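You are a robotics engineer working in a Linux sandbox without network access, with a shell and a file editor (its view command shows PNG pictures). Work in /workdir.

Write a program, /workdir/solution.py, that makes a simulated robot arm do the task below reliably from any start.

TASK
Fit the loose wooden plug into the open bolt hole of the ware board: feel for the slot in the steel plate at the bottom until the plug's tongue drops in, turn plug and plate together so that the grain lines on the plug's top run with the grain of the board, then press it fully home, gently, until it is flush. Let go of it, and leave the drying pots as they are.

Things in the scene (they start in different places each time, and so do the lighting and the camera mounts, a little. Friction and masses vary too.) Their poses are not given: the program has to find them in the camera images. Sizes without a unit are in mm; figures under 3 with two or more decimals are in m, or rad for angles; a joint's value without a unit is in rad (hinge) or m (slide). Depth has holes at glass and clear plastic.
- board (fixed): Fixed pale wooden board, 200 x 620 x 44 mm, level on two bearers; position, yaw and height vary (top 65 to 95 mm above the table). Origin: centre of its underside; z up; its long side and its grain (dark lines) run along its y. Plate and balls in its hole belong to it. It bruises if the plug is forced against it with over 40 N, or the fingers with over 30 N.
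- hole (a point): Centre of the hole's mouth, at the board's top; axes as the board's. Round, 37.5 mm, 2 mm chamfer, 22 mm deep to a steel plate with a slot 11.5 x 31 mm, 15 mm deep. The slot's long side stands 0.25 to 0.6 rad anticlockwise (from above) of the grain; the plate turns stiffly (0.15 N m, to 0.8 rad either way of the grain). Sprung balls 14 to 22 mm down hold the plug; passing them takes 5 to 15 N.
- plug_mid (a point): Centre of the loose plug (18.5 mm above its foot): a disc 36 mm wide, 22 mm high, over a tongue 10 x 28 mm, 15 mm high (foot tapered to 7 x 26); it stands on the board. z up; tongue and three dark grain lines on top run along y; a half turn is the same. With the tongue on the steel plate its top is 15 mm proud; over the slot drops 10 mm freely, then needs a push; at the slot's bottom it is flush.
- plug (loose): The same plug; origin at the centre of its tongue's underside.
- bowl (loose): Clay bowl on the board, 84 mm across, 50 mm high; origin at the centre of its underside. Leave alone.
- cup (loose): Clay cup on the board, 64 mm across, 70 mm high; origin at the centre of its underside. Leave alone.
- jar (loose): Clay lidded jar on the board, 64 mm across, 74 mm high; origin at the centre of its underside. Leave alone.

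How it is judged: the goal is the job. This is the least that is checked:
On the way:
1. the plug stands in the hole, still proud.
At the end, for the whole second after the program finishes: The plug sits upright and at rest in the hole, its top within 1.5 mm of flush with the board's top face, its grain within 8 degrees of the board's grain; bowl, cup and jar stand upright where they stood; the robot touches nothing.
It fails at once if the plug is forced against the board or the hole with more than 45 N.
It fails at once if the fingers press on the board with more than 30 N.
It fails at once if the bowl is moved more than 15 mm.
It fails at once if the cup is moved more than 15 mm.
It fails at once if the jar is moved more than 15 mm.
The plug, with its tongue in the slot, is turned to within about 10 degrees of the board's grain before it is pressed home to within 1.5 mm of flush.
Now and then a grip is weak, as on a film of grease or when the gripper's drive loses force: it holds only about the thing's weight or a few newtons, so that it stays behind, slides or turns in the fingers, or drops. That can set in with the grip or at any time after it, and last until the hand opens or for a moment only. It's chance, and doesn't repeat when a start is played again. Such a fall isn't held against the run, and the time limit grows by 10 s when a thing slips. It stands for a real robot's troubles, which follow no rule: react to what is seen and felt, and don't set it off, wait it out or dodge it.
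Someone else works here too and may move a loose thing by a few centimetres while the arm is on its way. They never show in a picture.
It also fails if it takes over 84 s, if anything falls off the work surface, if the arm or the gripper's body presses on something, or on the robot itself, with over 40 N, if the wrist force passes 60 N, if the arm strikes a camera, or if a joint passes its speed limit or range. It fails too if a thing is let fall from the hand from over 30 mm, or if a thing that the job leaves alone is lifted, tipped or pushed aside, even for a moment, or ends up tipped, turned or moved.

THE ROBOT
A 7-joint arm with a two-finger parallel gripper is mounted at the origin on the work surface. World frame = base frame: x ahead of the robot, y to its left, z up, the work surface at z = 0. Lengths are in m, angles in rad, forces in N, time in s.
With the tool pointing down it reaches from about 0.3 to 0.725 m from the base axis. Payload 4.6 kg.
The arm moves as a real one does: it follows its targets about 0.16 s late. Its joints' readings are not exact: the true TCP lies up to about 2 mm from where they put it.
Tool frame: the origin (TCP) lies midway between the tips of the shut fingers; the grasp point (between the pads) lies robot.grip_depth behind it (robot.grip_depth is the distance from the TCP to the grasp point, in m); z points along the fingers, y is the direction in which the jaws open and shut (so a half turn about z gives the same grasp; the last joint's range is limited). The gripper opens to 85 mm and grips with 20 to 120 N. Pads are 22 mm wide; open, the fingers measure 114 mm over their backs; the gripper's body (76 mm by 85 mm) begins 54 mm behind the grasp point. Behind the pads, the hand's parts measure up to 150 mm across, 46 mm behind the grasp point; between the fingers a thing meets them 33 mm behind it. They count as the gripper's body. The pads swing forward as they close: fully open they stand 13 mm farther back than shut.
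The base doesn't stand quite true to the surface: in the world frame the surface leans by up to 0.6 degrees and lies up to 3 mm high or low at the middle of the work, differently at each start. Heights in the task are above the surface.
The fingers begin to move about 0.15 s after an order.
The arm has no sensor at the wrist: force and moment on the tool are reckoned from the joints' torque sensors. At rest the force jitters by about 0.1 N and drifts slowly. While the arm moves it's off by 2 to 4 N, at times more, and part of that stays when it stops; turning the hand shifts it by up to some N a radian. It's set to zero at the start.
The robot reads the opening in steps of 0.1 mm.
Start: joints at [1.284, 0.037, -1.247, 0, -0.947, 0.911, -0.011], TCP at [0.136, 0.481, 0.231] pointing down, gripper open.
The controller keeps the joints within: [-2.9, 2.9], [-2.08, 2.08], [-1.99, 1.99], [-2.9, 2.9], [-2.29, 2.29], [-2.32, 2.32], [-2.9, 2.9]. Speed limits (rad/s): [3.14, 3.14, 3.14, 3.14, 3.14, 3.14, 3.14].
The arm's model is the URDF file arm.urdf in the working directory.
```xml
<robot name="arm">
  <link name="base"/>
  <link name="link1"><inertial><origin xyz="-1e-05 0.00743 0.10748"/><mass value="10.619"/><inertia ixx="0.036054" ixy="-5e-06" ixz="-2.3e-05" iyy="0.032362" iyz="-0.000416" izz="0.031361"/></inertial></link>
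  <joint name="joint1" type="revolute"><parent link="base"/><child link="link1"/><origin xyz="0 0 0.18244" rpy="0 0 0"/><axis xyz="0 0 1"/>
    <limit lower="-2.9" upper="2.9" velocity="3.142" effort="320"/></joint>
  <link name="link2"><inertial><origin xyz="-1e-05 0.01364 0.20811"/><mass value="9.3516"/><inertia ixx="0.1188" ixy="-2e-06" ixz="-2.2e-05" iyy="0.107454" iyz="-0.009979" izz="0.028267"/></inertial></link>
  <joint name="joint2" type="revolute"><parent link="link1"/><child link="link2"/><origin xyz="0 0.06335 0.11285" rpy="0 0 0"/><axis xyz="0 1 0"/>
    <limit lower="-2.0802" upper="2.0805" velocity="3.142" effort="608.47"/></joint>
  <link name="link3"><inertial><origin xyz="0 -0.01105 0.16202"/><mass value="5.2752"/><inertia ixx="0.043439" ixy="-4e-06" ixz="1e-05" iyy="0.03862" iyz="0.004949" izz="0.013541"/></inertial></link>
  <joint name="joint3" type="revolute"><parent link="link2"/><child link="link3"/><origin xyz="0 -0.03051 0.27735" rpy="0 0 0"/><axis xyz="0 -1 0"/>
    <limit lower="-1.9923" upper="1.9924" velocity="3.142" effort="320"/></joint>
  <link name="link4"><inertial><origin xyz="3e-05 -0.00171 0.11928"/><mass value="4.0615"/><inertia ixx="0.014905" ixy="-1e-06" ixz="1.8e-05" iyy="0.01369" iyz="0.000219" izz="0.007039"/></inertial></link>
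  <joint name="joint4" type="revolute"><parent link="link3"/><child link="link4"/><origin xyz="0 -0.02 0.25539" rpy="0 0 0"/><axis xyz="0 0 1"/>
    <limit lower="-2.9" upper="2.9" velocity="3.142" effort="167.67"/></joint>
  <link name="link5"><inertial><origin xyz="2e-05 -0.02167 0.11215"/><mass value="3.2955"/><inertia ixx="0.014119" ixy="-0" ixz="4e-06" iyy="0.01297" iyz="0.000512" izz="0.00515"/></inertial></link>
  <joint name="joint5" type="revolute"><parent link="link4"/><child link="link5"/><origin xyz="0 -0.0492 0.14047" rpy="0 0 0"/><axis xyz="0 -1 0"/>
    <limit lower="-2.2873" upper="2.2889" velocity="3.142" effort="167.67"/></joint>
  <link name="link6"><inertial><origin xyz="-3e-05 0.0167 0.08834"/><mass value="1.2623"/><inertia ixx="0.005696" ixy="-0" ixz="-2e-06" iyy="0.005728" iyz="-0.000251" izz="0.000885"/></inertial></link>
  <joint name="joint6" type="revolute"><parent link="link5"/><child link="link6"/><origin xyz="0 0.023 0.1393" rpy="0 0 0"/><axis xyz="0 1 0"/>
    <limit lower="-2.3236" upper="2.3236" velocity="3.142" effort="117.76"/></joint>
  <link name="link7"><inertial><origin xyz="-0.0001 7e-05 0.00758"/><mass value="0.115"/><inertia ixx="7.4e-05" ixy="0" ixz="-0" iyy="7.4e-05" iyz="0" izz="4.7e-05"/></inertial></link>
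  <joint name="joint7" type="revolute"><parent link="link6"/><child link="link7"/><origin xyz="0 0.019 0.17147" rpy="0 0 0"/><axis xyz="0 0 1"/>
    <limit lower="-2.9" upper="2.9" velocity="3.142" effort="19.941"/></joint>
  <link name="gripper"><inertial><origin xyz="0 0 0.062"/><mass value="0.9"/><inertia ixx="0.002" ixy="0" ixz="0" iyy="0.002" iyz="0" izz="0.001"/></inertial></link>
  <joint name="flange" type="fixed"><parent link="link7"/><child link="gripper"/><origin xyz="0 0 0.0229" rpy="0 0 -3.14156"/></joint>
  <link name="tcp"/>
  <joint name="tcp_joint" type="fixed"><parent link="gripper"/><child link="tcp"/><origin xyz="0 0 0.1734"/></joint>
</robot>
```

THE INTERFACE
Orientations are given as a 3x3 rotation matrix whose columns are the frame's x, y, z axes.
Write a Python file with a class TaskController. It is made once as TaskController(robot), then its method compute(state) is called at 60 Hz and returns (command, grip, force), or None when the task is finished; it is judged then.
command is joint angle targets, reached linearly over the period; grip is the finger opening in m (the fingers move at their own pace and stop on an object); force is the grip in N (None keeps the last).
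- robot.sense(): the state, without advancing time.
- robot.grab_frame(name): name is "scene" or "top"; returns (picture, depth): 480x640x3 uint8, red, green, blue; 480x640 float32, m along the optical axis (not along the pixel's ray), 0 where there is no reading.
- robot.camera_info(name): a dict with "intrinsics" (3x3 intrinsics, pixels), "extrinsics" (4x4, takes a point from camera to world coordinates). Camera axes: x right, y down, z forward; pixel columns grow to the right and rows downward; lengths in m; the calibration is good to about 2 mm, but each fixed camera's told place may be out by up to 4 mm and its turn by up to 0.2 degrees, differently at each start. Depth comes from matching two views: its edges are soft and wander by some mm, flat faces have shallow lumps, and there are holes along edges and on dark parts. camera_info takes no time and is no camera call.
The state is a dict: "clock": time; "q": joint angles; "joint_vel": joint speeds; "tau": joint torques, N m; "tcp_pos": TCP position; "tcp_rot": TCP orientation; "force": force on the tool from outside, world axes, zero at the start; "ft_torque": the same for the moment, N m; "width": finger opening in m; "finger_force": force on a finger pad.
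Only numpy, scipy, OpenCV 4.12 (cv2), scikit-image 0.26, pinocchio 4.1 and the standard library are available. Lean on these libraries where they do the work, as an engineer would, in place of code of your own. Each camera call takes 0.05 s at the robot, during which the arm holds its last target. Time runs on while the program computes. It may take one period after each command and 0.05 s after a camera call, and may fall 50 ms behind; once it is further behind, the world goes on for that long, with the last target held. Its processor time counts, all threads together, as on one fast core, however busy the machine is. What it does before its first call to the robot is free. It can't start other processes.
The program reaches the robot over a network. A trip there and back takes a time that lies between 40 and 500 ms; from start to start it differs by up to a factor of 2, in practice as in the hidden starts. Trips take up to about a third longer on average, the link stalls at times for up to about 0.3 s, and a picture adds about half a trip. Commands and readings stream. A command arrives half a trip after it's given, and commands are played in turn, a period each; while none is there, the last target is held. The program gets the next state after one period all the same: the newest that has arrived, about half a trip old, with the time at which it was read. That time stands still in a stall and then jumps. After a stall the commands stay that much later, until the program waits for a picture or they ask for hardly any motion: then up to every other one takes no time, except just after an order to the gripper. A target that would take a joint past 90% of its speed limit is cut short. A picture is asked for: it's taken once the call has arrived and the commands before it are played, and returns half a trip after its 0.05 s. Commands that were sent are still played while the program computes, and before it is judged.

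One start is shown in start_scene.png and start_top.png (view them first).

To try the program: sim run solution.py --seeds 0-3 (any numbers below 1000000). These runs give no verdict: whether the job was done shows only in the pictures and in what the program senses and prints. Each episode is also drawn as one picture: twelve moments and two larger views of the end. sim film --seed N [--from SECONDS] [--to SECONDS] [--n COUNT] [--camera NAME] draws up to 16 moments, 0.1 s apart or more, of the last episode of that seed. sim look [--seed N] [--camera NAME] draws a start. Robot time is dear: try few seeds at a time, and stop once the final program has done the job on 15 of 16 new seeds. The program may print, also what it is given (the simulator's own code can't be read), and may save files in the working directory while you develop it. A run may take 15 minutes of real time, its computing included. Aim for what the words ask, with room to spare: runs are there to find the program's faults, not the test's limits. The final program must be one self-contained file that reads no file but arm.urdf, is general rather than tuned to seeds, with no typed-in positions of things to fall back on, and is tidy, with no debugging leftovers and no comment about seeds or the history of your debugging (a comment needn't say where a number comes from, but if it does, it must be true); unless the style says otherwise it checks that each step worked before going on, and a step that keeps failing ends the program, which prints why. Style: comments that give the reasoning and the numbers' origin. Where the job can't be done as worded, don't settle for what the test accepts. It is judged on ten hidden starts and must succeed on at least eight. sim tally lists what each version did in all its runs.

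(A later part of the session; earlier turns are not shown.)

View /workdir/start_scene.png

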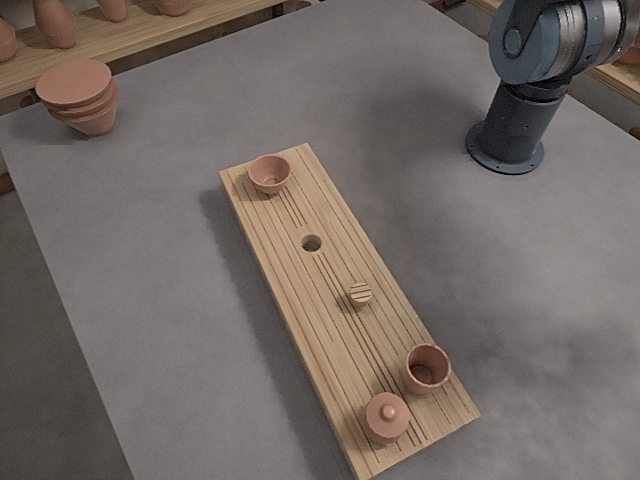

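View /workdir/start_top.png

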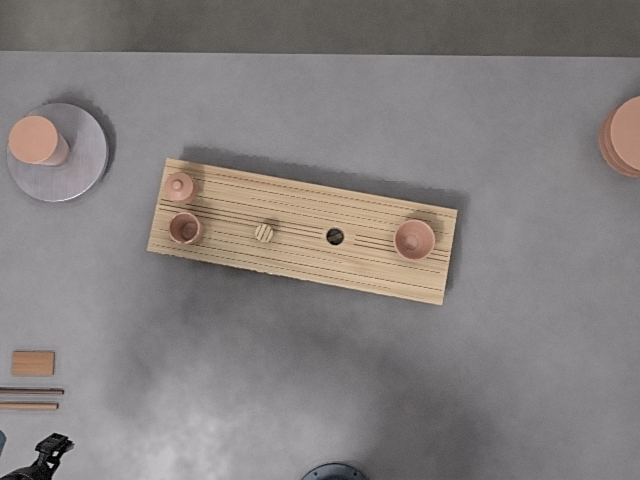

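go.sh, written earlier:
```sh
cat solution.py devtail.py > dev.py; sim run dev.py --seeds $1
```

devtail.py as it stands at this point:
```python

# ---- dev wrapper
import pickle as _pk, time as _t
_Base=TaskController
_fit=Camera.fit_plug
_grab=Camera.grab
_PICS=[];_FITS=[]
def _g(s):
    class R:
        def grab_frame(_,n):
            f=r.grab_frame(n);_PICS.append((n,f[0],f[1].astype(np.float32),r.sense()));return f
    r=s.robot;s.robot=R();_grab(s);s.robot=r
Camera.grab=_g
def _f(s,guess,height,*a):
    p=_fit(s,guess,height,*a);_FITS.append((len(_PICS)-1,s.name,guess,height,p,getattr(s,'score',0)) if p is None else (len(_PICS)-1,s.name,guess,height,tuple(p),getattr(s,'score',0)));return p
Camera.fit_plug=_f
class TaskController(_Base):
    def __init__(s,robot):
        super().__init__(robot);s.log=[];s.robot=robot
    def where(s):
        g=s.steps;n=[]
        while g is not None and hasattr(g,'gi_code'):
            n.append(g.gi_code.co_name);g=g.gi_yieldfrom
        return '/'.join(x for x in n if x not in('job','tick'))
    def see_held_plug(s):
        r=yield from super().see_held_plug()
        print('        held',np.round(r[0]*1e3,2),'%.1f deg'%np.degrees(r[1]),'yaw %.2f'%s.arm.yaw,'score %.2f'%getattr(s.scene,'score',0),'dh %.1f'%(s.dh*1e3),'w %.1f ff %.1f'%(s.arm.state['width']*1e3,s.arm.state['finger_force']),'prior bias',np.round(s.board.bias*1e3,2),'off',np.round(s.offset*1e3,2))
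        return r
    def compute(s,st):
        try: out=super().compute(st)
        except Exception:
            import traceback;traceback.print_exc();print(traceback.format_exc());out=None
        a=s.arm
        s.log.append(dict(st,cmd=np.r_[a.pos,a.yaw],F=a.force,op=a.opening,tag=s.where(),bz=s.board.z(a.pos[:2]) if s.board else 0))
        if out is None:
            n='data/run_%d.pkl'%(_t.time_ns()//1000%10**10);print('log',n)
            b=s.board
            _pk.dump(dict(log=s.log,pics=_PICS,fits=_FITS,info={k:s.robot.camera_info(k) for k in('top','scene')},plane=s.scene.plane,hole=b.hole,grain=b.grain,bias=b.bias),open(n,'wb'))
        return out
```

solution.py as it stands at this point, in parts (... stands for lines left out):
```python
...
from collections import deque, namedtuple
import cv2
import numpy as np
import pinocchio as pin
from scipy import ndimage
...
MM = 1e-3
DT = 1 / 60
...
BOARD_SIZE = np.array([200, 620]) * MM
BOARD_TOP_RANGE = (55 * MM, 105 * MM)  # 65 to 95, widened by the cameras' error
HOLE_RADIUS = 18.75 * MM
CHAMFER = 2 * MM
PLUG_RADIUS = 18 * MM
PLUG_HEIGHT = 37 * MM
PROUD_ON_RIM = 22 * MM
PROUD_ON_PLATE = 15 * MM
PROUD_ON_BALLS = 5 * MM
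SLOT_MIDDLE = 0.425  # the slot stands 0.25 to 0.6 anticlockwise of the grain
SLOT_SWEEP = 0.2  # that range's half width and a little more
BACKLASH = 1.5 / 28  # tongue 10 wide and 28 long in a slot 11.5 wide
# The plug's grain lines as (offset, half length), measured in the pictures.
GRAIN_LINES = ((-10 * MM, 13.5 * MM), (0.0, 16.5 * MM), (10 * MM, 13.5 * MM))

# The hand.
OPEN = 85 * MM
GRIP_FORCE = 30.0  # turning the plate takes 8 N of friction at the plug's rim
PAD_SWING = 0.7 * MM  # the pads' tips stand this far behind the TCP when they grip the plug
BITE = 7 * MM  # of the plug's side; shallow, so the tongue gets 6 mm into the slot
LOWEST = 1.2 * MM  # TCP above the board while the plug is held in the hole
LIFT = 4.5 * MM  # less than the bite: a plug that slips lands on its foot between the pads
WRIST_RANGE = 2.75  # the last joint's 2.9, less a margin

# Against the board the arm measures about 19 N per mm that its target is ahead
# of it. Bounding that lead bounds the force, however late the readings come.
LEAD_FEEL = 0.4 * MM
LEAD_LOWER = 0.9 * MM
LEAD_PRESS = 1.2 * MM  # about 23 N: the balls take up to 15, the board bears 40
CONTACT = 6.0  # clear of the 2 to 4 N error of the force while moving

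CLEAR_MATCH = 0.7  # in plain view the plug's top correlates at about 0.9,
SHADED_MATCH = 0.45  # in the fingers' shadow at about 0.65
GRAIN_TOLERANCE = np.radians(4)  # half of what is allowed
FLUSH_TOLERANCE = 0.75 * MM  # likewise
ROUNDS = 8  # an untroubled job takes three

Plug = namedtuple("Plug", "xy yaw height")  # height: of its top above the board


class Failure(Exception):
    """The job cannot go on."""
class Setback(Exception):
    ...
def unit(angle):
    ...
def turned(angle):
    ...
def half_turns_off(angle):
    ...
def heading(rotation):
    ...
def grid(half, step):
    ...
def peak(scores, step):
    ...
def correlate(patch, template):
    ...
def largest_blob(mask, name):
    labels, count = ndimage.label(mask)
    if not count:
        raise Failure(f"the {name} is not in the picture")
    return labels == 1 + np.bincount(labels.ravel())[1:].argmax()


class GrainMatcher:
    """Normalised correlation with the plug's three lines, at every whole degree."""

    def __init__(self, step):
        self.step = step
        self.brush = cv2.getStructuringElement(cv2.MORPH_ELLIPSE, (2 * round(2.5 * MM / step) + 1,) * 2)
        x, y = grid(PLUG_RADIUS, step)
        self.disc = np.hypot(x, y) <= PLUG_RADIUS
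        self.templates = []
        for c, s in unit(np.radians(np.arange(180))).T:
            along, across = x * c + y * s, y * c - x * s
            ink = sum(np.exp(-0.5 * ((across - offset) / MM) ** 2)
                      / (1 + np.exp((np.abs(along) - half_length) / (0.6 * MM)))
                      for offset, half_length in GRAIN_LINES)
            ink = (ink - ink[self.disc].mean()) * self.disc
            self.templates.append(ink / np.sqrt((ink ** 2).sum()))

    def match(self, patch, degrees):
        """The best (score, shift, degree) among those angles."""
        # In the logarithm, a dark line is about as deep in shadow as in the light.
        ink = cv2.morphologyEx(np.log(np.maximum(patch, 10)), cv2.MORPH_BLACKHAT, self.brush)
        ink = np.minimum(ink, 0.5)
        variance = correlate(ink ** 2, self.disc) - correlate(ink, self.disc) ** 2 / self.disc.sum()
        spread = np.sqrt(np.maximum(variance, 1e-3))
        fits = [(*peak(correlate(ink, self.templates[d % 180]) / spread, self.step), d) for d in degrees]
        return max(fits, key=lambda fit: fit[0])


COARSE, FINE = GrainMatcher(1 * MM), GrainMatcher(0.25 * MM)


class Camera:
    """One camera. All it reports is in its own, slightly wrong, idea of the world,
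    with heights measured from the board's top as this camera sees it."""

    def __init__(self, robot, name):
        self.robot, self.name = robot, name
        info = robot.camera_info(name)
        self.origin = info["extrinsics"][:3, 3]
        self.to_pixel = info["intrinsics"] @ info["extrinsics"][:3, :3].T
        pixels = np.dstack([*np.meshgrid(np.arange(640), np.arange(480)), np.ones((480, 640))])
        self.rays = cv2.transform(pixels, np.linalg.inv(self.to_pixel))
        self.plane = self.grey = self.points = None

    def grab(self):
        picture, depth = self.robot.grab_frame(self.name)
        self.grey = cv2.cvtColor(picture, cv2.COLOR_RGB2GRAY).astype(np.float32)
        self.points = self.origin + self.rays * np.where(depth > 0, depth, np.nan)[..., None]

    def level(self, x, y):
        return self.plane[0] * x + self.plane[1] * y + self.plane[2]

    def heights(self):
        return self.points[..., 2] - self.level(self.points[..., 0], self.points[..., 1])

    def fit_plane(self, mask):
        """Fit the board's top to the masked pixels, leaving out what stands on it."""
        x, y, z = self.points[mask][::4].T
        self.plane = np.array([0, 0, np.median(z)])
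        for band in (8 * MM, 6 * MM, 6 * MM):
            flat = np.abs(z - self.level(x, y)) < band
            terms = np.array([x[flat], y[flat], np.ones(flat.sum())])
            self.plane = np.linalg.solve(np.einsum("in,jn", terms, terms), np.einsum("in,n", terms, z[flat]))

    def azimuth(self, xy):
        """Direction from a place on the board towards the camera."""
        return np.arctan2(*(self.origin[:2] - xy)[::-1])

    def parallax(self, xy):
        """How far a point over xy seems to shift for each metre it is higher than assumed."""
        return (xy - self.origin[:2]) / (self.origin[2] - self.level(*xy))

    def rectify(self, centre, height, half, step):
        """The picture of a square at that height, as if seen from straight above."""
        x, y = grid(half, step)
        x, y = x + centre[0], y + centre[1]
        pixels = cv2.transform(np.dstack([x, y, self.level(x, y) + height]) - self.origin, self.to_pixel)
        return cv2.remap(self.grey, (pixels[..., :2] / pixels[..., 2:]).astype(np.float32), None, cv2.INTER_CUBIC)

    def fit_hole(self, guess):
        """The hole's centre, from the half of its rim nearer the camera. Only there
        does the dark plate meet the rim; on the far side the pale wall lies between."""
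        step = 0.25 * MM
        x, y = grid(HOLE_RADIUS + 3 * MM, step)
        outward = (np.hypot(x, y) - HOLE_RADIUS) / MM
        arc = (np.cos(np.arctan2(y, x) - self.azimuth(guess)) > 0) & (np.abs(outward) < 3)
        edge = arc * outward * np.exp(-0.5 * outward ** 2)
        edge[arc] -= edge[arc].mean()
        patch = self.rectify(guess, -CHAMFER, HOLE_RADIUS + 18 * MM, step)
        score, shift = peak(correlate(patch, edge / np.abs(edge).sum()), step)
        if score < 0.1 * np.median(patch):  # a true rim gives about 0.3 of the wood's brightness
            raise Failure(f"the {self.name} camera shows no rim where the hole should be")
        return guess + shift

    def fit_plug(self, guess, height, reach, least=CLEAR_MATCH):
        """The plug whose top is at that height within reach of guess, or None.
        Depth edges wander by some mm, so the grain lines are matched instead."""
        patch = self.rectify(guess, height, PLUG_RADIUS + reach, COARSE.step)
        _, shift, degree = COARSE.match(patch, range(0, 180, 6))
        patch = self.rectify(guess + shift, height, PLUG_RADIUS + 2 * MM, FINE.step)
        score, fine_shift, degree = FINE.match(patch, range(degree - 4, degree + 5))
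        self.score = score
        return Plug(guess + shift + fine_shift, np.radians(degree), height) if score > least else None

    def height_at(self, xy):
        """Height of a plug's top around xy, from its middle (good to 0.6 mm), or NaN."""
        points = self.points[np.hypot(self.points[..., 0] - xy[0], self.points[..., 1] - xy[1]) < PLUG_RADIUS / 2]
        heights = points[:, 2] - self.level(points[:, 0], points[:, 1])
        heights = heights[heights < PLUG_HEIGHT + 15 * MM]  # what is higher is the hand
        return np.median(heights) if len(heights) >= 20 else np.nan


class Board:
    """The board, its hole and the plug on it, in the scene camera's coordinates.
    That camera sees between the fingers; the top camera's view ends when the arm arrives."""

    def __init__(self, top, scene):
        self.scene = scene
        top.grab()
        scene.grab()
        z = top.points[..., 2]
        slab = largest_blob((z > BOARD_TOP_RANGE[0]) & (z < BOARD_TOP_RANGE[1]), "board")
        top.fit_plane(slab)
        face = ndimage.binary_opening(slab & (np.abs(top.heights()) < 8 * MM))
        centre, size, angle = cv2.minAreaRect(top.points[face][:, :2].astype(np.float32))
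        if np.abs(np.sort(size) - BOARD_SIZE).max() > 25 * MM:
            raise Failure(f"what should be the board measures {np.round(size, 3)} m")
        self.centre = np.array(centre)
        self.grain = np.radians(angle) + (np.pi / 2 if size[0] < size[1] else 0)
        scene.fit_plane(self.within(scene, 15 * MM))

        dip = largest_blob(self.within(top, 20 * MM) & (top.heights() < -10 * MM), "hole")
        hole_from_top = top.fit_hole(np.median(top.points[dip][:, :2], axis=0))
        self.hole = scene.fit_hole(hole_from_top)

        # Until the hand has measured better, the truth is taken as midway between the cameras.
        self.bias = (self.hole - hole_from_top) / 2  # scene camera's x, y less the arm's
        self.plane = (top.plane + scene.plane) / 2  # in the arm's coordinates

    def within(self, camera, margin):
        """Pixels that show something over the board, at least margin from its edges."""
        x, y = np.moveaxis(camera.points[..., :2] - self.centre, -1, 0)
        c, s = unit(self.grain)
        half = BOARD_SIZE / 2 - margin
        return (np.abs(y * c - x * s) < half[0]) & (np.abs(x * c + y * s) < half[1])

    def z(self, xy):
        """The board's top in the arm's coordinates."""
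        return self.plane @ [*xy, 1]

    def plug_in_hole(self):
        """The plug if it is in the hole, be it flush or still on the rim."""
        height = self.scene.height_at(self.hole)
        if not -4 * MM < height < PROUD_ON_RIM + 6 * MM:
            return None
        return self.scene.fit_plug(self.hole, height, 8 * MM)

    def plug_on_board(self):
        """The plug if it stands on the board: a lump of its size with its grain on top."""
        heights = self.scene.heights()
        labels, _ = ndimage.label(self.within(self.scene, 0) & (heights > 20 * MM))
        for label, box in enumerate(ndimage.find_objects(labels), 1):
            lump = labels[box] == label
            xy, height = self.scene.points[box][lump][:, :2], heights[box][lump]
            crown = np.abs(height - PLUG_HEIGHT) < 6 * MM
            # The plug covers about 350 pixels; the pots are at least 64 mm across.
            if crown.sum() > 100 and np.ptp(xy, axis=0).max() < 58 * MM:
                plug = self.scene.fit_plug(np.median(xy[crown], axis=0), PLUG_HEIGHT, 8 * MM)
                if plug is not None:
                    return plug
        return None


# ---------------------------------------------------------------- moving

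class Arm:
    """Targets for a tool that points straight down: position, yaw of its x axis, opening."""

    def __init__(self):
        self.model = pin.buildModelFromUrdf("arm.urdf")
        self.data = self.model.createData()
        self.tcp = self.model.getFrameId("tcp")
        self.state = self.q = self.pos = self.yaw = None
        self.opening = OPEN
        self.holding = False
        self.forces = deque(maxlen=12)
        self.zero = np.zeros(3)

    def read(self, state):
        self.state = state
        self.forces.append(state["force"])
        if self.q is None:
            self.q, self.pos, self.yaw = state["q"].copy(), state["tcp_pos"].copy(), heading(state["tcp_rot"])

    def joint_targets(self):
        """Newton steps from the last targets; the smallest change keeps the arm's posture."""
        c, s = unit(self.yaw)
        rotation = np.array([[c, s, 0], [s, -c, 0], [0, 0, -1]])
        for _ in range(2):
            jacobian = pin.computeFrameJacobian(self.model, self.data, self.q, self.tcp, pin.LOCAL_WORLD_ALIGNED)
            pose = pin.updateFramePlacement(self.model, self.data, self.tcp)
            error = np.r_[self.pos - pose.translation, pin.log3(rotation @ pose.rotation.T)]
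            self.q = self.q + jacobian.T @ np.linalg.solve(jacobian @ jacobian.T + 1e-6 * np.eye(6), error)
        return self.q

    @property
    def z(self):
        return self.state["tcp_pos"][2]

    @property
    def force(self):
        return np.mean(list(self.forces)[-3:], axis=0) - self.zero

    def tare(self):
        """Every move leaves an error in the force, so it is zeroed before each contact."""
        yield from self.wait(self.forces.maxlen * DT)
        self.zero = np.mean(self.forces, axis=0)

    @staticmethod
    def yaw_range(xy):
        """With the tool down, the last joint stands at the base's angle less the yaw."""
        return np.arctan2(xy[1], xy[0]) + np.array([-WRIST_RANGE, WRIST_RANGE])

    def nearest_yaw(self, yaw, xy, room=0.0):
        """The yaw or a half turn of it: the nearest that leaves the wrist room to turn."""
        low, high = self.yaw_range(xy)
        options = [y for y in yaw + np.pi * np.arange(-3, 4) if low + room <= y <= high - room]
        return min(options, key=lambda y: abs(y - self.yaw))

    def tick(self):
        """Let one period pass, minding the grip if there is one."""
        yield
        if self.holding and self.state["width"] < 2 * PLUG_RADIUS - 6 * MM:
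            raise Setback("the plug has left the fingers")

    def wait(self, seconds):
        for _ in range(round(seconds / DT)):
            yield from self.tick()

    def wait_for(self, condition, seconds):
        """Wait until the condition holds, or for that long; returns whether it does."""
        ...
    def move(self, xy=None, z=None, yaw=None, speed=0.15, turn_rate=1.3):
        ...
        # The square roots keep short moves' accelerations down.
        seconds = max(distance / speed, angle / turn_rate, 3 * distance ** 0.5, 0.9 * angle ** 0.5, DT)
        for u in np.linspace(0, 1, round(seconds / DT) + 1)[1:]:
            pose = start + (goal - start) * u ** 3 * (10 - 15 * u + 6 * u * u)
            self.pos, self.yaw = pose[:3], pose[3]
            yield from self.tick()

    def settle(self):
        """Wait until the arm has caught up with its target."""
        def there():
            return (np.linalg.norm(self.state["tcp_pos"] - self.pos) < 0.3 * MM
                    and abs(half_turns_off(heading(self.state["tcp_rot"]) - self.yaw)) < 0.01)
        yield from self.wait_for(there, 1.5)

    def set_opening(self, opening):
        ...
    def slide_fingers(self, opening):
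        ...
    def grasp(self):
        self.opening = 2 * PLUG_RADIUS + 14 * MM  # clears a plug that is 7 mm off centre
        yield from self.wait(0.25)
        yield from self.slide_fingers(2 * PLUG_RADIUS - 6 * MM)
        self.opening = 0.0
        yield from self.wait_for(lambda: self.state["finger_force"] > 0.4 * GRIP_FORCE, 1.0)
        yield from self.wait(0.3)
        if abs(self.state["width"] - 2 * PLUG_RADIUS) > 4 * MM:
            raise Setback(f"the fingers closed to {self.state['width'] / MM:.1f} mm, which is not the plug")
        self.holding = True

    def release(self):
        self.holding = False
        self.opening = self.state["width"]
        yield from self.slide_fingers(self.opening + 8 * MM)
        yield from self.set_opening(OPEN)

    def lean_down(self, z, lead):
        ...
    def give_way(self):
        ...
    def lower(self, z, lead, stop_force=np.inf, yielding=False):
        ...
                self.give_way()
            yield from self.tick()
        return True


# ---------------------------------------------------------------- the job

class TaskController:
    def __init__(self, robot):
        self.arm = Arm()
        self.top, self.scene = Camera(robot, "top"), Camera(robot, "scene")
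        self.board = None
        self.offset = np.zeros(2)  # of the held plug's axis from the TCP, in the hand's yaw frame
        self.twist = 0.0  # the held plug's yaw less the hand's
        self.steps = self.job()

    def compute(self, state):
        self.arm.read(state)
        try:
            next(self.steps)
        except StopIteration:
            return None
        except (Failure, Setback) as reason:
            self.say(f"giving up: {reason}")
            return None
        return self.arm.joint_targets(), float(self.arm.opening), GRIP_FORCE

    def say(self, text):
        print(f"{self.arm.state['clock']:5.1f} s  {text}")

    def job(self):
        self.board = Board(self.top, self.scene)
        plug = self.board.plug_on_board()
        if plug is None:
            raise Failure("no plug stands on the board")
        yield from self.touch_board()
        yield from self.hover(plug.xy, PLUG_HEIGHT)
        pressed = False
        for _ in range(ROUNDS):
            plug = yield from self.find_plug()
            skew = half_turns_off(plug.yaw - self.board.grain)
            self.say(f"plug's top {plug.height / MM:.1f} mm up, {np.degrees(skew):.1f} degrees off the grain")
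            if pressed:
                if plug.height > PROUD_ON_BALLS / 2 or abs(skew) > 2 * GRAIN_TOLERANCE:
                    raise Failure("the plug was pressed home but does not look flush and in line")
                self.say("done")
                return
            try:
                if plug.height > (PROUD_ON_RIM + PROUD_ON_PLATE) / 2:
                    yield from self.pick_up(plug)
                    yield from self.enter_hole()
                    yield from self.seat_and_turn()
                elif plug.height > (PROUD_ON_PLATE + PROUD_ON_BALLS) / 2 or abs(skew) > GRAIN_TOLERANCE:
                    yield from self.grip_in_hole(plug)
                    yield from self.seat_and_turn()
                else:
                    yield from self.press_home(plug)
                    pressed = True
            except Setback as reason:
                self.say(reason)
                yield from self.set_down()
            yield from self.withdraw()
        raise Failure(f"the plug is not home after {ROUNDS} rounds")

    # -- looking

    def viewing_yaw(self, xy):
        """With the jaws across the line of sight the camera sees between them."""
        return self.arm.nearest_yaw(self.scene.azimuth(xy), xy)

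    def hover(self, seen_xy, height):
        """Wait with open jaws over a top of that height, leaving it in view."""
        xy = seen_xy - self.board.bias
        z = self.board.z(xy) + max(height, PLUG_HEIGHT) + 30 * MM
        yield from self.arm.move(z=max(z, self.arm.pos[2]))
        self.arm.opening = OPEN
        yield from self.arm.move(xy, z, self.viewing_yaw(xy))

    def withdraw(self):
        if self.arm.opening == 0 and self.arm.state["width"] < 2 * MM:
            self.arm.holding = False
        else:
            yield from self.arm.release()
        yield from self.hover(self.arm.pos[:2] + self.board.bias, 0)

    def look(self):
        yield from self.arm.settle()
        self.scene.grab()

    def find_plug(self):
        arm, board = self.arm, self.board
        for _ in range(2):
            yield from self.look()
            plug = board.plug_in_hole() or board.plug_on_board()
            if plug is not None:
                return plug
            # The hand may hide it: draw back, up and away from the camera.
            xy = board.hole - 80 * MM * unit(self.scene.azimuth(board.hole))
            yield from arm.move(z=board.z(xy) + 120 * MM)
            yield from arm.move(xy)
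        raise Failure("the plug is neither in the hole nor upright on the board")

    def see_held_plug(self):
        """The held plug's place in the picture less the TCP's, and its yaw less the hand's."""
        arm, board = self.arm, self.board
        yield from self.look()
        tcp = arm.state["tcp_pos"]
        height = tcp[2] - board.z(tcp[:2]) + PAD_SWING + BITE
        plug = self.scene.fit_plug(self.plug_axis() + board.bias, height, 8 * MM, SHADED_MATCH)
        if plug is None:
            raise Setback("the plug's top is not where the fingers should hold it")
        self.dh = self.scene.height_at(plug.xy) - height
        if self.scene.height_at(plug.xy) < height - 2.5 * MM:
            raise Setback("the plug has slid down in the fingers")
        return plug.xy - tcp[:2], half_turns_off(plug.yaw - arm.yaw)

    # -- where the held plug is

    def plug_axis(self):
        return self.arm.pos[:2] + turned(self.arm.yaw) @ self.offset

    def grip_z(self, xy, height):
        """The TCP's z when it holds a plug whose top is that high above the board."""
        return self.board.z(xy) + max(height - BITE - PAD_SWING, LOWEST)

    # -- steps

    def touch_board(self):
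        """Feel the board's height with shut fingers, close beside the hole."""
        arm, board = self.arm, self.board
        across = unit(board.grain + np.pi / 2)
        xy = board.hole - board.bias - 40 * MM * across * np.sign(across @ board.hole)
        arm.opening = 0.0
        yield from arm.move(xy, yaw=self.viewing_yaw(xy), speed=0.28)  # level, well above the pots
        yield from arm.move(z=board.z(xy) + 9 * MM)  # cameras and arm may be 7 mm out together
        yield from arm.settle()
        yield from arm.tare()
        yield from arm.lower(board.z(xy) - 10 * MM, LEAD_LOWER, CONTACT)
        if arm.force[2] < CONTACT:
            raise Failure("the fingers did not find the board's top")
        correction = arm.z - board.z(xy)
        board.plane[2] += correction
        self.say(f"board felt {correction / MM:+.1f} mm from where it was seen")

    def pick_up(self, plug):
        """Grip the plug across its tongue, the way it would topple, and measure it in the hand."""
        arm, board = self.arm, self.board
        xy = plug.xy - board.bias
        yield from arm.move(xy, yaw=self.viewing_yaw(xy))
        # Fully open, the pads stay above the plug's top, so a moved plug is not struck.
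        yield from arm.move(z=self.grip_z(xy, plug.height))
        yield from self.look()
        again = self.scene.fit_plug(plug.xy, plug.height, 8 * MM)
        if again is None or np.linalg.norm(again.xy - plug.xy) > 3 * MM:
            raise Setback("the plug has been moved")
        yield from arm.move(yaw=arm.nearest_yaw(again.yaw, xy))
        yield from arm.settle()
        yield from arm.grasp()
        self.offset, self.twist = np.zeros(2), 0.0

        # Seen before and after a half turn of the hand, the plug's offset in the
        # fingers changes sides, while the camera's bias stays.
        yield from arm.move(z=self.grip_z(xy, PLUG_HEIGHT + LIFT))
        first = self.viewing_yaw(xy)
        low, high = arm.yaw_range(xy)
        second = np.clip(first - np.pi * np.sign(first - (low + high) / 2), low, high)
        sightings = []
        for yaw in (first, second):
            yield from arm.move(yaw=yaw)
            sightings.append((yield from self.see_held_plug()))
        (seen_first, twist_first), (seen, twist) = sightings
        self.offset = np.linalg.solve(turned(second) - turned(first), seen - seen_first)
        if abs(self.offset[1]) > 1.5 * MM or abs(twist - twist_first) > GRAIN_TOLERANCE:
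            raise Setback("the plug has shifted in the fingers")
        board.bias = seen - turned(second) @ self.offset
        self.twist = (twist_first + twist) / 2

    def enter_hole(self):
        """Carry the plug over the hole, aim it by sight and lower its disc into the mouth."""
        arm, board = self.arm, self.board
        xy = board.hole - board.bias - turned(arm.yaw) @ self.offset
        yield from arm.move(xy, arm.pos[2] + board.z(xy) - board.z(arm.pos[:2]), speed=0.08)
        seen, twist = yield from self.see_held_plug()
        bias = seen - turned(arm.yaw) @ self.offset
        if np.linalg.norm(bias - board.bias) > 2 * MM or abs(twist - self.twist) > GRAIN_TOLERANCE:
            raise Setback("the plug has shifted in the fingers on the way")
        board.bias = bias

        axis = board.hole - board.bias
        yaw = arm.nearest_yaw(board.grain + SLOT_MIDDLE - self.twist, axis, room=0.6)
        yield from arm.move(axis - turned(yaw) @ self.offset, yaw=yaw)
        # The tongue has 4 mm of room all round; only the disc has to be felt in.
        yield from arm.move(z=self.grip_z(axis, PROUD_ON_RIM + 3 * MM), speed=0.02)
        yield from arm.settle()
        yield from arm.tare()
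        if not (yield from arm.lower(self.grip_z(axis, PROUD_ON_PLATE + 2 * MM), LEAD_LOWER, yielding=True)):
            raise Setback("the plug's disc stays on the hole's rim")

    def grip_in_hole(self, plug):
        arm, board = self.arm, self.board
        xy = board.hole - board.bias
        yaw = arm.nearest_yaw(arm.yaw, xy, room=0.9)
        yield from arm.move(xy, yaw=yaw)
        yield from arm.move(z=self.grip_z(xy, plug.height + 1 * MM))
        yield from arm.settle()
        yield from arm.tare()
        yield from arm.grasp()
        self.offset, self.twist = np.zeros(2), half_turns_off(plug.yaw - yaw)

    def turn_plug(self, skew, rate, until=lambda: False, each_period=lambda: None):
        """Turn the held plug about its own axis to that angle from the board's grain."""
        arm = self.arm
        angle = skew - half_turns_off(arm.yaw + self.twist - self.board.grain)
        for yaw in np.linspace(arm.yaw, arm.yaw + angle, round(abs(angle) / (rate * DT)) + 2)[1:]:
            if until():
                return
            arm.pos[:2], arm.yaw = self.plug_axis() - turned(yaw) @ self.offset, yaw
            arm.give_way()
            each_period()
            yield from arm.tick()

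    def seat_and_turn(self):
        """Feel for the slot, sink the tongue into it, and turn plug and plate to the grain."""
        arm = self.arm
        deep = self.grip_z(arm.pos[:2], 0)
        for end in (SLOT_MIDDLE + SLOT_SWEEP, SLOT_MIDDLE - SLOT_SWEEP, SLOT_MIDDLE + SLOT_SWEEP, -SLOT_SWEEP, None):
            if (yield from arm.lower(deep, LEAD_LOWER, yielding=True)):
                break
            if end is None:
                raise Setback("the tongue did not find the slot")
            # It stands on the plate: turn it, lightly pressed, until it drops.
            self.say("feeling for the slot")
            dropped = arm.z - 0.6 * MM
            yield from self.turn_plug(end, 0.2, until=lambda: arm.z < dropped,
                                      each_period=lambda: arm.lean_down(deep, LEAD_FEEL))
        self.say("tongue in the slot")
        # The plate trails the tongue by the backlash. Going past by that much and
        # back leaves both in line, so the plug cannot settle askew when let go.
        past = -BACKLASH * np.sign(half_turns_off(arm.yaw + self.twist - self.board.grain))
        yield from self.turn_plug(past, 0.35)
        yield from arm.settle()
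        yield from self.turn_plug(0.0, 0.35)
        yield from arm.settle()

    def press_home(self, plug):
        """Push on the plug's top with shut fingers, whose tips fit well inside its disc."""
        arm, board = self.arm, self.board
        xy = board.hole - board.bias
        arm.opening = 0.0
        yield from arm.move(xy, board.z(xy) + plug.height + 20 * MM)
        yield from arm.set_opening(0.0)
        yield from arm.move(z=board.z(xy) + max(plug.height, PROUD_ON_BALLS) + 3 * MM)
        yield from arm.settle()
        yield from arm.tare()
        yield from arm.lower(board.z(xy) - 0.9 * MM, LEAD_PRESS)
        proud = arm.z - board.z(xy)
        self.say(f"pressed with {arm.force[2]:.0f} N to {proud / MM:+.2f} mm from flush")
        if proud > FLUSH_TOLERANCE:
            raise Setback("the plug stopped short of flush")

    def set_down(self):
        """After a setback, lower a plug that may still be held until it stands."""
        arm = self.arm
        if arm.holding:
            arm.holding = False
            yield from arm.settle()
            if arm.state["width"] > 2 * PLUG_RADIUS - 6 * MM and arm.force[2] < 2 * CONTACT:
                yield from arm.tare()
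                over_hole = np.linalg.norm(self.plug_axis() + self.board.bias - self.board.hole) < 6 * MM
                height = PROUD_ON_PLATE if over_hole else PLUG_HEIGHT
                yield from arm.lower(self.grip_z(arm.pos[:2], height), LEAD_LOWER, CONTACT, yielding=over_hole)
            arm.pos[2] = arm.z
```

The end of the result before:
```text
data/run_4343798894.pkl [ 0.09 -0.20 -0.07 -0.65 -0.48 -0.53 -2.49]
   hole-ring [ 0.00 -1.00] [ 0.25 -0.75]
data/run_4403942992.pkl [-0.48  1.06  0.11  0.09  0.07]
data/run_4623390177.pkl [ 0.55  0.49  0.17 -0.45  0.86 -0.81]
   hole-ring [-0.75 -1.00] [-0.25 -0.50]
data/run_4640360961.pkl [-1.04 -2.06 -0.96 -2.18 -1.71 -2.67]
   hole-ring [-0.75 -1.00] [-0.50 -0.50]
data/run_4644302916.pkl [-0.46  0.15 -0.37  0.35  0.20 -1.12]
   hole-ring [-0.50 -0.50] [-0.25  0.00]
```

```bash
cd /workdir; python - <<'E'
s=open('solution.py').read()
def rep(a,b):
    global s
    assert s.count(a)==1,(s.count(a),a)
    s=s.replace(a,b)
def between(a,b,new):
    global s
    i=s.index(a);j=s.index(b,i) if b else len(s)
    s=s[:i]+new+s[j:]
rep("""        patch = self.rectify(guess, -CHAMFER, HOLE_RADIUS + 18 * MM, step)
""","""        # Gamma is undone, or blur would shift the edge towards its dark side.
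        patch = np.maximum(self.rectify(guess, -CHAMFER, HOLE_RADIUS + 18 * MM, step), 0) ** 2.2
""")
rep("(good to 0.6 mm), or NaN","(lumps put it out by up to 2 mm), or NaN")
between("    def plug_in_hole","    def plug_on_board",'''    def plug_in_hole(self):
        """The plug if it is in the hole, be it flush or still on the rim."""
        height = self.scene.height_at(self.hole)
        if not -5 * MM < height < PROUD_ON_RIM + 6 * MM:
            return None
        plug = self.scene.fit_plug(self.hole, height, 8 * MM, SHADED_MATCH)
        if plug is None or height > PROUD_IN_MOUTH:
            return plug
        # The hole keeps it on its axis, so its seeming shift along the line of
        # sight is a second measure of its height, about as good as the depth.
        parallax = self.scene.parallax(self.hole)
        rise = (plug.xy - self.hole) @ parallax / (parallax @ parallax)
        return Plug(self.hole, plug.yaw, height + rise / 2)

''')
rep("""PROUD_ON_BALLS = 5 * MM
""","""PROUD_ON_BALLS = 5 * MM
PROUD_IN_MOUTH = 18.5 * MM  # lower than this, the disc is in the hole
PROUD_IN_SLOT = 13 * MM  # lower than this, the tongue is in the slot
PROUD_SUNK = 7.5 * MM  # lower than this, it has dropped as far as it freely goes
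""")
rep("LIFT = 4.5 * MM","HOVER = 45 * MM  # TCP above the board between steps: over the plug, which stays in view\nLIFT = 4.5 * MM")
between("# Against the board","CONTACT =","""# In contact the arm presses with 15 to 19 N (measured) per mm that its target is
# ahead of it. Bounding that lead bounds the force, however late the readings come.
LEAD_FEEL = 0.4 * MM
LEAD_LOWER = 0.9 * MM
LEADS_PRESS = (1.2 * MM, 1.6 * MM)  # the balls take up to 15 N, the board bears 40
""")
rep("ROUNDS = 8 ","ROUNDS = 9 ")
rep("""        self.forces = deque(maxlen=12)
        self.zero = np.zeros(3)""","""        self.loads = deque(maxlen=12)  # force in x, y, z and moment about z
        self.zero = np.zeros(4)""")
rep('self.forces.append(state["force"])','self.loads.append([*state["force"], state["ft_torque"][2]])')
between("    @property\n    def force","    @staticmethod",'''    @property
    def force(self):
        return (np.mean(list(self.loads)[-3:], axis=0) - self.zero)[:3]

    @property
    def moment(self):
        return (np.mean(self.loads, axis=0) - self.zero)[3]

    def tare(self):
        """Every move leaves an error in the force, so it is zeroed before each contact."""
        yield from self.wait(self.loads.maxlen * DT)
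        self.zero = np.mean(self.loads, axis=0)

''')
between("    def tick(self)","    def wait(self",'''    @property
    def on_plug(self):
        """Whether the fingers are as far apart as the plug; gripping, they read up to 4 mm less."""
        return -7 * MM < self.state["width"] - 2 * PLUG_RADIUS < 3 * MM

    def tick(self):
        """Let one period pass, minding the grip if there is one."""
        yield
        if self.holding and not self.on_plug:
            raise Setback("the plug has left the fingers")
        if self.holding and self.state["finger_force"] < 0.75 * GRIP_FORCE:
            raise Setback("the grip has gone weak")

''')
rep("""        def there():
            return (np.linalg.norm(self.state["tcp_pos"] - self.pos) < 0.3 * MM
""","""        def there():
            return (np.linalg.norm(self.state["tcp_pos"] - self.pos) < tolerance
""")
rep("def settle(self):","def settle(self, tolerance=0.3 * MM):")
rep("""        yield from self.wait_for(lambda: self.state["finger_force"] > 0.4 * GRIP_FORCE, 1.0)
        yield from self.wait(0.3)
        if abs(self.state["width"] - 2 * PLUG_RADIUS) > 4 * MM:""","""        yield from self.wait_for(lambda: self.state["finger_force"] > 0.8 * GRIP_FORCE, 1.5)
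        yield from self.wait(0.3)
        if not self.on_plug:""")
rep("""        self.opening = self.state["width"]
        yield from self.slide_fingers(self.opening + 8 * MM)
""","""        if self.on_plug:
            self.opening = self.state["width"]
            yield from self.slide_fingers(self.opening + 8 * MM)
""")
between("class TaskController",None,'''class TaskController:
    def __init__(self, robot):
        self.arm = Arm()
        self.top, self.scene = Camera(robot, "top"), Camera(robot, "scene")
        self.board = None
        self.offset = np.zeros(2)  # of the held plug's axis from the TCP, turning with the hand
        self.twist = 0.0  # the held plug's yaw less the hand's
        self.stuck = False  # the last push did not move the plug as far as it should have
        self.home = False
        self.steps = self.job()

    def compute(self, state):
        self.arm.read(state)
        try:
            next(self.steps)
        except StopIteration:
            return None
        except (Failure, Setback) as reason:
            self.say(f"giving up: {reason}")
            return None
        return self.arm.joint_targets(), float(self.arm.opening), GRIP_FORCE

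    def say(self, text):
        print(f"{self.arm.state['clock']:5.1f} s  {text}")

    def job(self):
        self.board = Board(self.top, self.scene)
        yield from self.touch_board()
        for _ in range(ROUNDS):
            yield from self.withdraw()
            plug = yield from self.find_plug()
            skew = half_turns_off(plug.yaw - self.board.grain)
            self.say(f"plug's top {plug.height / MM:.1f} mm up, {np.degrees(skew):.1f} degrees off the grain")
            if self.home:
                if plug.height > PROUD_ON_BALLS / 2 or abs(skew) > 2 * GRAIN_TOLERANCE:
                    raise Failure("the plug was pressed home, but does not look flush and in line")
                self.say("done")
                return
            try:
                yield from self.advance(plug, abs(skew) < GRAIN_TOLERANCE)
            except Setback as reason:
                self.say(reason)
                yield from self.set_down()
        yield from self.withdraw()
        raise Failure(f"the job is not done after {ROUNDS} rounds")

    def advance(self, plug, in_line):
        """Do what the plug needs next."""
        stuck, self.stuck = self.stuck, False
        if plug.height > PROUD_IN_MOUTH:
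            yield from self.pick_up(plug)
            yield from self.enter_hole()
            yield from self.find_slot()
            yield from self.turn_to_grain()
        elif plug.height > PROUD_IN_SLOT or stuck:
            yield from self.grip_in_hole(plug)
            yield from self.arm.move(z=self.arm.pos[2] + 2 * MM)  # off the plate, or out of a jam
            if plug.height > PROUD_IN_SLOT:
                yield from self.turn_plug(SLOT_MIDDLE, 0.8)
            yield from self.find_slot()
            yield from self.turn_to_grain()
        elif in_line:
            yield from self.push_to(plug, 0.0)
            self.home = True
        elif plug.height > PROUD_SUNK:
            yield from self.push_to(plug, PROUD_ON_BALLS)  # it hangs at a tilt, which a flat push undoes
        else:
            yield from self.grip_in_hole(plug)
            yield from self.turn_to_grain()

    # -- looking

    def viewing_yaw(self, xy):
        """With the jaws across the line of sight, the camera sees between them."""
        return self.arm.nearest_yaw(self.scene.azimuth(xy), xy)

    def withdraw(self):
        """Let go, and rise with open jaws to where the plug can be seen."""
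        arm = self.arm
        if arm.state["width"] > 5 * MM:  # shut fingers may be pressing: they rise before they open
            yield from arm.release()
        yield from arm.move(z=self.board.z(arm.pos[:2]) + HOVER)
        arm.holding, arm.opening = False, OPEN
        yield from arm.move(yaw=self.viewing_yaw(arm.pos[:2]))
        yield from arm.set_opening(OPEN)

    def find_plug(self):
        arm, board = self.arm, self.board
        yield from arm.settle(2 * MM)
        self.scene.grab()
        plug = board.plug_in_hole() or board.plug_on_board()
        if plug is None:
            # The hand may hide it: draw back, above the pots and away from the camera.
            xy = board.hole - 60 * MM * unit(self.scene.azimuth(board.hole))
            yield from arm.move(z=board.z(xy) + 110 * MM)
            yield from arm.move(xy)
            yield from arm.settle(2 * MM)
            self.scene.grab()
            plug = board.plug_in_hole() or board.plug_on_board()
        if plug is None:
            raise Failure("the plug is neither in the hole nor upright on the board")
        return plug

    def see_held_plug(self, lump=None):
        """The held plug's seen place less the TCP's, and its yaw less the hand's.
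        If the depth's error there (lump) is known, its height is checked as well."""
        arm, board = self.arm, self.board
        yield from arm.settle()
        self.scene.grab()
        tcp = arm.state["tcp_pos"]
        height = tcp[2] - board.z(tcp[:2]) + PAD_SWING + BITE
        plug = self.scene.fit_plug(self.plug_axis() + board.bias, height, 9 * MM, SHADED_MATCH)
        if plug is None:
            raise Setback("the plug's top is not where the fingers should hold it")
        self.dh = self.scene.height_at(plug.xy) - height - (lump or 0)
        if lump is not None and self.scene.height_at(plug.xy) - lump < height - 2 / 3 * LIFT:
            raise Setback("the plug has slid down in the fingers")
        return plug.xy - tcp[:2], half_turns_off(plug.yaw - arm.yaw)

    # -- where the held plug is

    def plug_axis(self):
        return self.arm.pos[:2] + turned(self.arm.yaw) @ self.offset

    def plug_skew(self):
        return half_turns_off(self.arm.yaw + self.twist - self.board.grain)

    def grip_z(self, xy, height):
        """The TCP's z when it holds a plug whose top is that high above the board."""
        return self.board.z(xy) + max(height - BITE - PAD_SWING, LOWEST)

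    # -- steps

    def touch_board(self):
        """Feel the board's height with shut fingers, close beside the hole."""
        arm, board = self.arm, self.board
        across = unit(board.grain + np.pi / 2)
        xy = board.hole - board.bias - 40 * MM * across * np.sign(across @ board.hole)
        arm.opening = 0.0
        yield from arm.move(xy, yaw=self.viewing_yaw(xy), speed=0.28)  # level, well above the pots
        yield from arm.move(z=board.z(xy) + 9 * MM)  # cameras and arm may be 7 mm out together
        yield from arm.settle()
        yield from arm.tare()
        yield from arm.lower(board.z(xy) - 10 * MM, LEAD_LOWER, CONTACT)
        if arm.force[2] < CONTACT:
            raise Failure("the fingers did not find the board's top")
        correction = arm.z - board.z(xy)
        board.plane[2] += correction
        self.say(f"board felt {correction / MM:+.1f} mm from where it was seen")

    def pick_up(self, plug):
        """Grip the plug across its tongue, the way it would topple, and measure it in the hand."""
        arm, board = self.arm, self.board
        xy = plug.xy - board.bias
        yield from arm.move(xy, yaw=self.viewing_yaw(xy))
        # Fully open, the pads stay above the plug's top, so a moved plug is not struck.
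        yield from arm.move(z=self.grip_z(xy, plug.height))
        yield from arm.settle(2 * MM)
        self.scene.grab()
        again = self.scene.fit_plug(plug.xy, plug.height, 8 * MM)
        if again is None or np.linalg.norm(again.xy - plug.xy) > 2 * MM:
            raise Setback("the plug has been moved")
        lump = self.scene.height_at(again.xy) - plug.height
        yield from arm.move(yaw=arm.nearest_yaw(again.yaw, xy))
        yield from arm.settle()
        yield from arm.grasp()
        self.offset, self.twist = np.zeros(2), 0.0
        yield from arm.move(z=self.grip_z(xy, PLUG_HEIGHT + LIFT))

        # Seen before and after a half turn of the hand, the plug's offset in the
        # fingers changes sides, while the camera's bias stays.
        first = self.viewing_yaw(xy)
        low, high = arm.yaw_range(xy)
        second = np.clip(first - np.pi * np.sign(first - (low + high) / 2), low, high)
        yield from arm.move(yaw=first)
        seen_first, twist_first = yield from self.see_held_plug(lump)
        yield from arm.move(yaw=second)
        seen, twist = yield from self.see_held_plug(lump)
        offset = np.linalg.solve(turned(second) - turned(first), seen - seen_first)
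        # The jaws centre the plug between them, so an offset that way means it moved.
        if abs(offset[1]) > 1.5 * MM or abs(twist - twist_first) > GRAIN_TOLERANCE:
            raise Setback("the plug has shifted in the fingers")
        self.offset, self.twist = offset, (twist_first + twist) / 2
        board.bias = seen - turned(second) @ offset

    def enter_hole(self):
        """Carry the plug over the hole, aim it by sight and lower its disc into the mouth."""
        arm, board = self.arm, self.board
        xy = board.hole - board.bias - turned(arm.yaw) @ self.offset
        yield from arm.move(xy, arm.pos[2] + board.z(xy) - board.z(arm.pos[:2]), speed=0.08)
        seen, twist = yield from self.see_held_plug()
        bias = seen - turned(arm.yaw) @ self.offset
        if np.linalg.norm(bias - board.bias) > 2.5 * MM or abs(twist - self.twist) > GRAIN_TOLERANCE:
            raise Setback("the plug has shifted in the fingers on the way")
        board.bias = bias

        axis = board.hole - board.bias
        yaw = self.slot_yaw(axis) - self.twist
        yield from arm.move(axis - turned(yaw) @ self.offset, yaw=yaw)
        yield from self.dip_tongue()
        if not (yield from arm.lower(self.grip_z(axis, PROUD_ON_PLATE + 2 * MM), LEAD_LOWER, yielding=True)):
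            raise Setback("the plug's disc stays on the hole's rim")

    def slot_yaw(self, xy):
        """The hand's yaw for the slot's likeliest direction, with room to sweep and to turn."""
        return self.arm.nearest_yaw(self.board.grain + SLOT_MIDDLE, xy, room=0.6)

    def dip_tongue(self):
        """The tongue has 4 mm of room all round, so it goes into the hole without feeling.
        The disc stops short of the rim even if it has slid down in the fingers."""
        arm = self.arm
        yield from arm.move(z=min(arm.pos[2], self.grip_z(arm.pos[:2], PROUD_ON_RIM + LIFT)), speed=0.02)
        yield from arm.settle()
        yield from arm.tare()

    def grip_in_hole(self, plug):
        """Grip across the tongue, or as nearly so as the wrist can."""
        arm, board = self.arm, self.board
        xy = board.hole - board.bias
        yaw = self.slot_yaw(xy)
        yaw = np.clip(yaw + half_turns_off(plug.yaw - yaw), *arm.yaw_range(xy))
        yield from arm.move(xy, yaw=yaw)
        yield from arm.move(z=self.grip_z(xy, plug.height))
        yield from arm.settle()
        yield from arm.tare()
        yield from arm.grasp()
        self.offset, self.twist = np.zeros(2), half_turns_off(plug.yaw - yaw)

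    def turning(self, skew, rate):
        """Steps the targets that turn the held plug about its own axis to that angle from the grain."""
        arm = self.arm
        angle = half_turns_off(skew - self.plug_skew())
        for yaw in np.linspace(arm.yaw, arm.yaw + angle, round(abs(angle) / (rate * DT)) + 2)[1:]:
            arm.pos[:2], arm.yaw = self.plug_axis() - turned(yaw) @ self.offset, yaw
            arm.give_way()
            yield

    def turn_plug(self, skew, rate):
        for _ in self.turning(skew, rate):
            yield from self.arm.tick()
        yield from self.arm.settle(1.5 * MM)

    def find_slot(self):
        """Sink the tongue into the slot. Where it meets the plate, turn it, lightly pressed, until it drops."""
        arm = self.arm
        deep, start = self.grip_z(arm.pos[:2], 0), self.plug_skew()
        way = None
        for reach in (SLOT_SWEEP, -SLOT_SWEEP, 1.8 * SLOT_SWEEP, -1.8 * SLOT_SWEEP, None):
            if (yield from arm.lower(deep, LEAD_LOWER, yielding=True)):
                self.say("the tongue is in the slot")
                return
            if reach is None:
                raise Setback("the tongue does not go into the slot")
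            if way is None:
                self.say("feeling for the slot")
                way = np.copysign(1, arm.moment)  # if the slot has caught the taper, it twists it its own way
            dropped = arm.z - 0.6 * MM
            for _ in self.turning(start + way * reach, 0.2):
                if arm.z < dropped:
                    break
                arm.lean_down(deep, LEAD_FEEL)
                yield from arm.tick()

    def turn_to_grain(self):
        """The plate trails the tongue by the backlash. Going past by that much and
        back leaves both in line, so the plug cannot settle askew when let go."""
        yield from self.turn_plug(-np.copysign(BACKLASH, self.plug_skew()), 0.35)
        yield from self.turn_plug(0.0, 0.35)

    def push_to(self, plug, height):
        """Push the plug's top down to that height with shut fingers, whose tips fit well inside it."""
        arm, board = self.arm, self.board
        xy = board.hole - board.bias
        level = board.z(xy)
        arm.opening = 0.0
        yield from arm.move(xy, level + plug.height + 20 * MM)
        yield from arm.set_opening(0.0)
        yield from arm.move(z=level + max(plug.height, PROUD_ON_BALLS) + 3 * MM)
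        yield from arm.settle()
        yield from arm.tare()
        # To go fully home, it is aimed beyond flush and stops on the slot's bottom.
        goal = level + (height or -LEAD_LOWER)
        for lead in LEADS_PRESS:
            yield from arm.lower(goal, lead)
            if arm.z - level < height + HEIGHT_TOLERANCE:
                self.say(f"pressed with {arm.force[2]:.0f} N to {(arm.z - level) / MM:+.2f} mm from flush")
                return
        self.stuck = True
        raise Setback(f"the plug sticks {(arm.z - level) / MM:.1f} mm proud")

    def set_down(self):
        """After a setback, lower a plug that is still between the fingers until it stands."""
        arm, board = self.arm, self.board
        held, arm.holding = arm.holding, False
        if not held:
            return
        yield from arm.settle(1.5 * MM)
        over_hole = np.linalg.norm(self.plug_axis() + board.bias - board.hole) < 5 * MM
        if not arm.on_plug or (over_hole and arm.z < self.grip_z(arm.pos[:2], PROUD_IN_MOUTH)):
            return
        if not over_hole:
            yield from arm.tare()
        elif arm.z > self.grip_z(arm.pos[:2], PROUD_ON_RIM + 2 * LIFT):
            yield from self.dip_tongue()
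        height = PROUD_ON_PLATE + 1 * MM if over_hole else PLUG_HEIGHT
        yield from arm.lower(self.grip_z(arm.pos[:2], height), LEAD_LOWER, CONTACT, yielding=over_hole)
        arm.pos[2] = arm.z
''')
rep("FLUSH_TOLERANCE = 0.75 * MM","HEIGHT_TOLERANCE = 0.75 * MM")
open('solution.py','w').write(s)
d=open('devtail.py').read()
d=d.replace("def see_held_plug(s):\n        r=yield from super().see_held_plug()","def see_held_plug(s,*a):\n        r=yield from super().see_held_plug(*a)")
d=d.replace("        if out is None:\n            n=","        if st['clock']>82.5 and not hasattr(s,'dumped') or out is None:\n            s.dumped=1;n=")
d=d.replace("    def compute(s,st):","""    def turn_to_grain(s):
        print('        shift',np.round((s.plug_axis()+s.board.bias-s.board.hole)*1e3,2),'skew %.2f'%s.plug_skew())
        yield from super().turn_to_grain()
    def compute(s,st):""")
open('devtail.py','w').write(d)
E
sh go.sh 0,5-7
```

```text
seed 0: ran (47.82 s, 0.74 s of it while the program computed)
  peaks (forces smoothed over 0.04 s; joint_speed as a share of its limit): {'wrist_N': 18.22, 'joint_speed': 0.76}
  printed:
      9.0 s  board felt -1.3 mm from where it was seen
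     10.6 s  plug's top 37.0 mm up, 39.5 degrees off the grain
            held [-4.52 -0.78] -0.8 deg yaw 1.10 score 0.66 dh -0.1 w 33.8 ff 29.8 prior bias [-3.25 -0.25] off [0. 0.]
            held [-3.5   1.47] -0.8 deg yaw -2.05 score 0.66 dh -1.0 w 33.8 ff 29.8 prior bias [-3.25 -0.25] off [0. 0.]
            held [-3.13  2.99] -0.8 deg yaw -2.05 score 0.63 dh -2.5 w 33.8 ff 29.9 prior bias [-4.01  0.34] off [-1.23 -0.06]
     33.7 s  feeling for the slot
     35.1 s  the tongue is in the slot
            shift [ 1.06 -0.25] skew 0.28
     39.0 s  plug's top 5.3 mm up, 2.5 degrees off the grain
     44.5 s  pressed with 16 N to +0.10 mm from flush
     46.0 s  plug's top 1.0 mm up, 3.5 degrees off the grain
     46.0 s  done
    log data/run_5126701287.pkl
seed 5: ran (44.67 s, 0.72 s of it while the program computed)
  peaks (forces smoothed over 0.04 s; joint_speed as a share of its limit): {'wrist_N': 18.51, 'joint_speed': 0.76}
  printed:
      9.2 s  board felt -2.1 mm from where it was seen
     10.7 s  plug's top 37.0 mm up, -78.1 degrees off the grain
            held [1.21 0.89] -0.0 deg yaw 0.79 score 0.76 dh -0.8 w 33.8 ff 29.9 prior bias [ 1.5  -0.13] off [0. 0.]
            held [-0.5 -0.9] -0.0 deg yaw -2.36 score 0.75 dh -0.7 w 33.8 ff 29.9 prior bias [ 1.5  -0.13] off [0. 0.]
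            held [-0.22 -0.2 ] 1.0 deg yaw -2.36 score 0.75 dh -2.6 w 33.8 ff 29.9 prior bias [ 0.36 -0.01] off [1.24 0.03]
     31.3 s  the tongue is in the slot
            shift [0. 0.] skew 0.42
     35.9 s  plug's top 5.1 mm up, -0.1 degrees off the grain
     41.3 s  pressed with 17 N to +0.03 mm from flush
     42.9 s  plug's top -0.4 mm up, -0.1 degrees off the grain
     42.9 s  done
    log data/run_5120908184.pkl
seed 6: ran (46.03 s, 0.79 s of it while the program computed)
  peaks (forces smoothed over 0.04 s; joint_speed as a share of its limit): {'wrist_N': 16.15, 'joint_speed': 0.76}
  printed:
      9.8 s  board felt -2.6 mm from where it was seen
     11.4 s  plug's top 37.0 mm up, -29.5 degrees off the grain
            held [2.09 2.35] 0.3 deg yaw 1.04 score 0.79 dh -1.3 w 33.8 ff 29.8 prior bias [2.62 1.63] off [0. 0.]
            held [2.12 2.09] 0.3 deg yaw -2.10 score 0.83 dh -0.6 w 33.8 ff 29.9 prior bias [2.62 1.63] off [0. 0.]
            held [2.26 1.85] 0.3 deg yaw -2.10 score 0.81 dh -2.8 w 33.8 ff 29.9 prior bias [2.1  2.22] off [0.1  0.08]
     32.3 s  the tongue is in the slot
            shift [0. 0.] skew 0.42
     37.1 s  plug's top 4.6 mm up, 0.5 degrees off the grain
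     42.6 s  pressed with 15 N to -0.03 mm from flush
     44.2 s  plug's top -0.1 mm up, 0.5 degrees off the grain
     44.2 s  done
    log data/run_5123047837.pkl
seed 7: ran (42.19 s, 0.77 s of it while the program computed)
  peaks (forces smoothed over 0.04 s; joint_speed as a share of its limit): {'wrist_N': 25.42, 'joint_speed': 0.76}
  printed:
      6.4 s  board felt +4.4 mm from where it was seen
      7.9 s  plug's top 37.0 mm up, 55.7 degrees off the grain
            held [-3.17 -0.6 ] -0.9 deg yaw 0.75 score 0.85 dh -0.4 w 33.9 ff 29.8 prior bias [-1.12  0.13] off [0. 0.]
            held [-5.38 -1.41] -0.9 deg yaw -2.39 score 0.84 dh -0.7 w 33.9 ff 29.8 prior bias [-1.12  0.13] off [0. 0.]
            held [-5.9  -2.19] -0.9 deg yaw -2.39 score 0.80 dh -1.0 w 33.9 ff 29.8 prior bias [-4.27 -1.  ] off [ 1.08 -0.45]
     27.5 s  feeling for the slot
     29.6 s  the tongue is in the slot
            shift [-2.8  -0.61] skew 0.32
     33.8 s  plug's top 6.2 mm up, -0.3 degrees off the grain
     39.0 s  pressed with 16 N to -0.01 mm from flush
     40.5 s  plug's top 2.1 mm up, -0.3 degrees off the grain
     40.5 s  done
    log data/run_5122964624.pkl
seed 0 drawn, picture: /workdir/pics/film_18_0.png
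seed 5 drawn, picture: /workdir/pics/film_18_5.png
seed 6 drawn, picture: /workdir/pics/film_18_6.png
seed 7 drawn, picture: /workdir/pics/film_18_7.png
4 run
```

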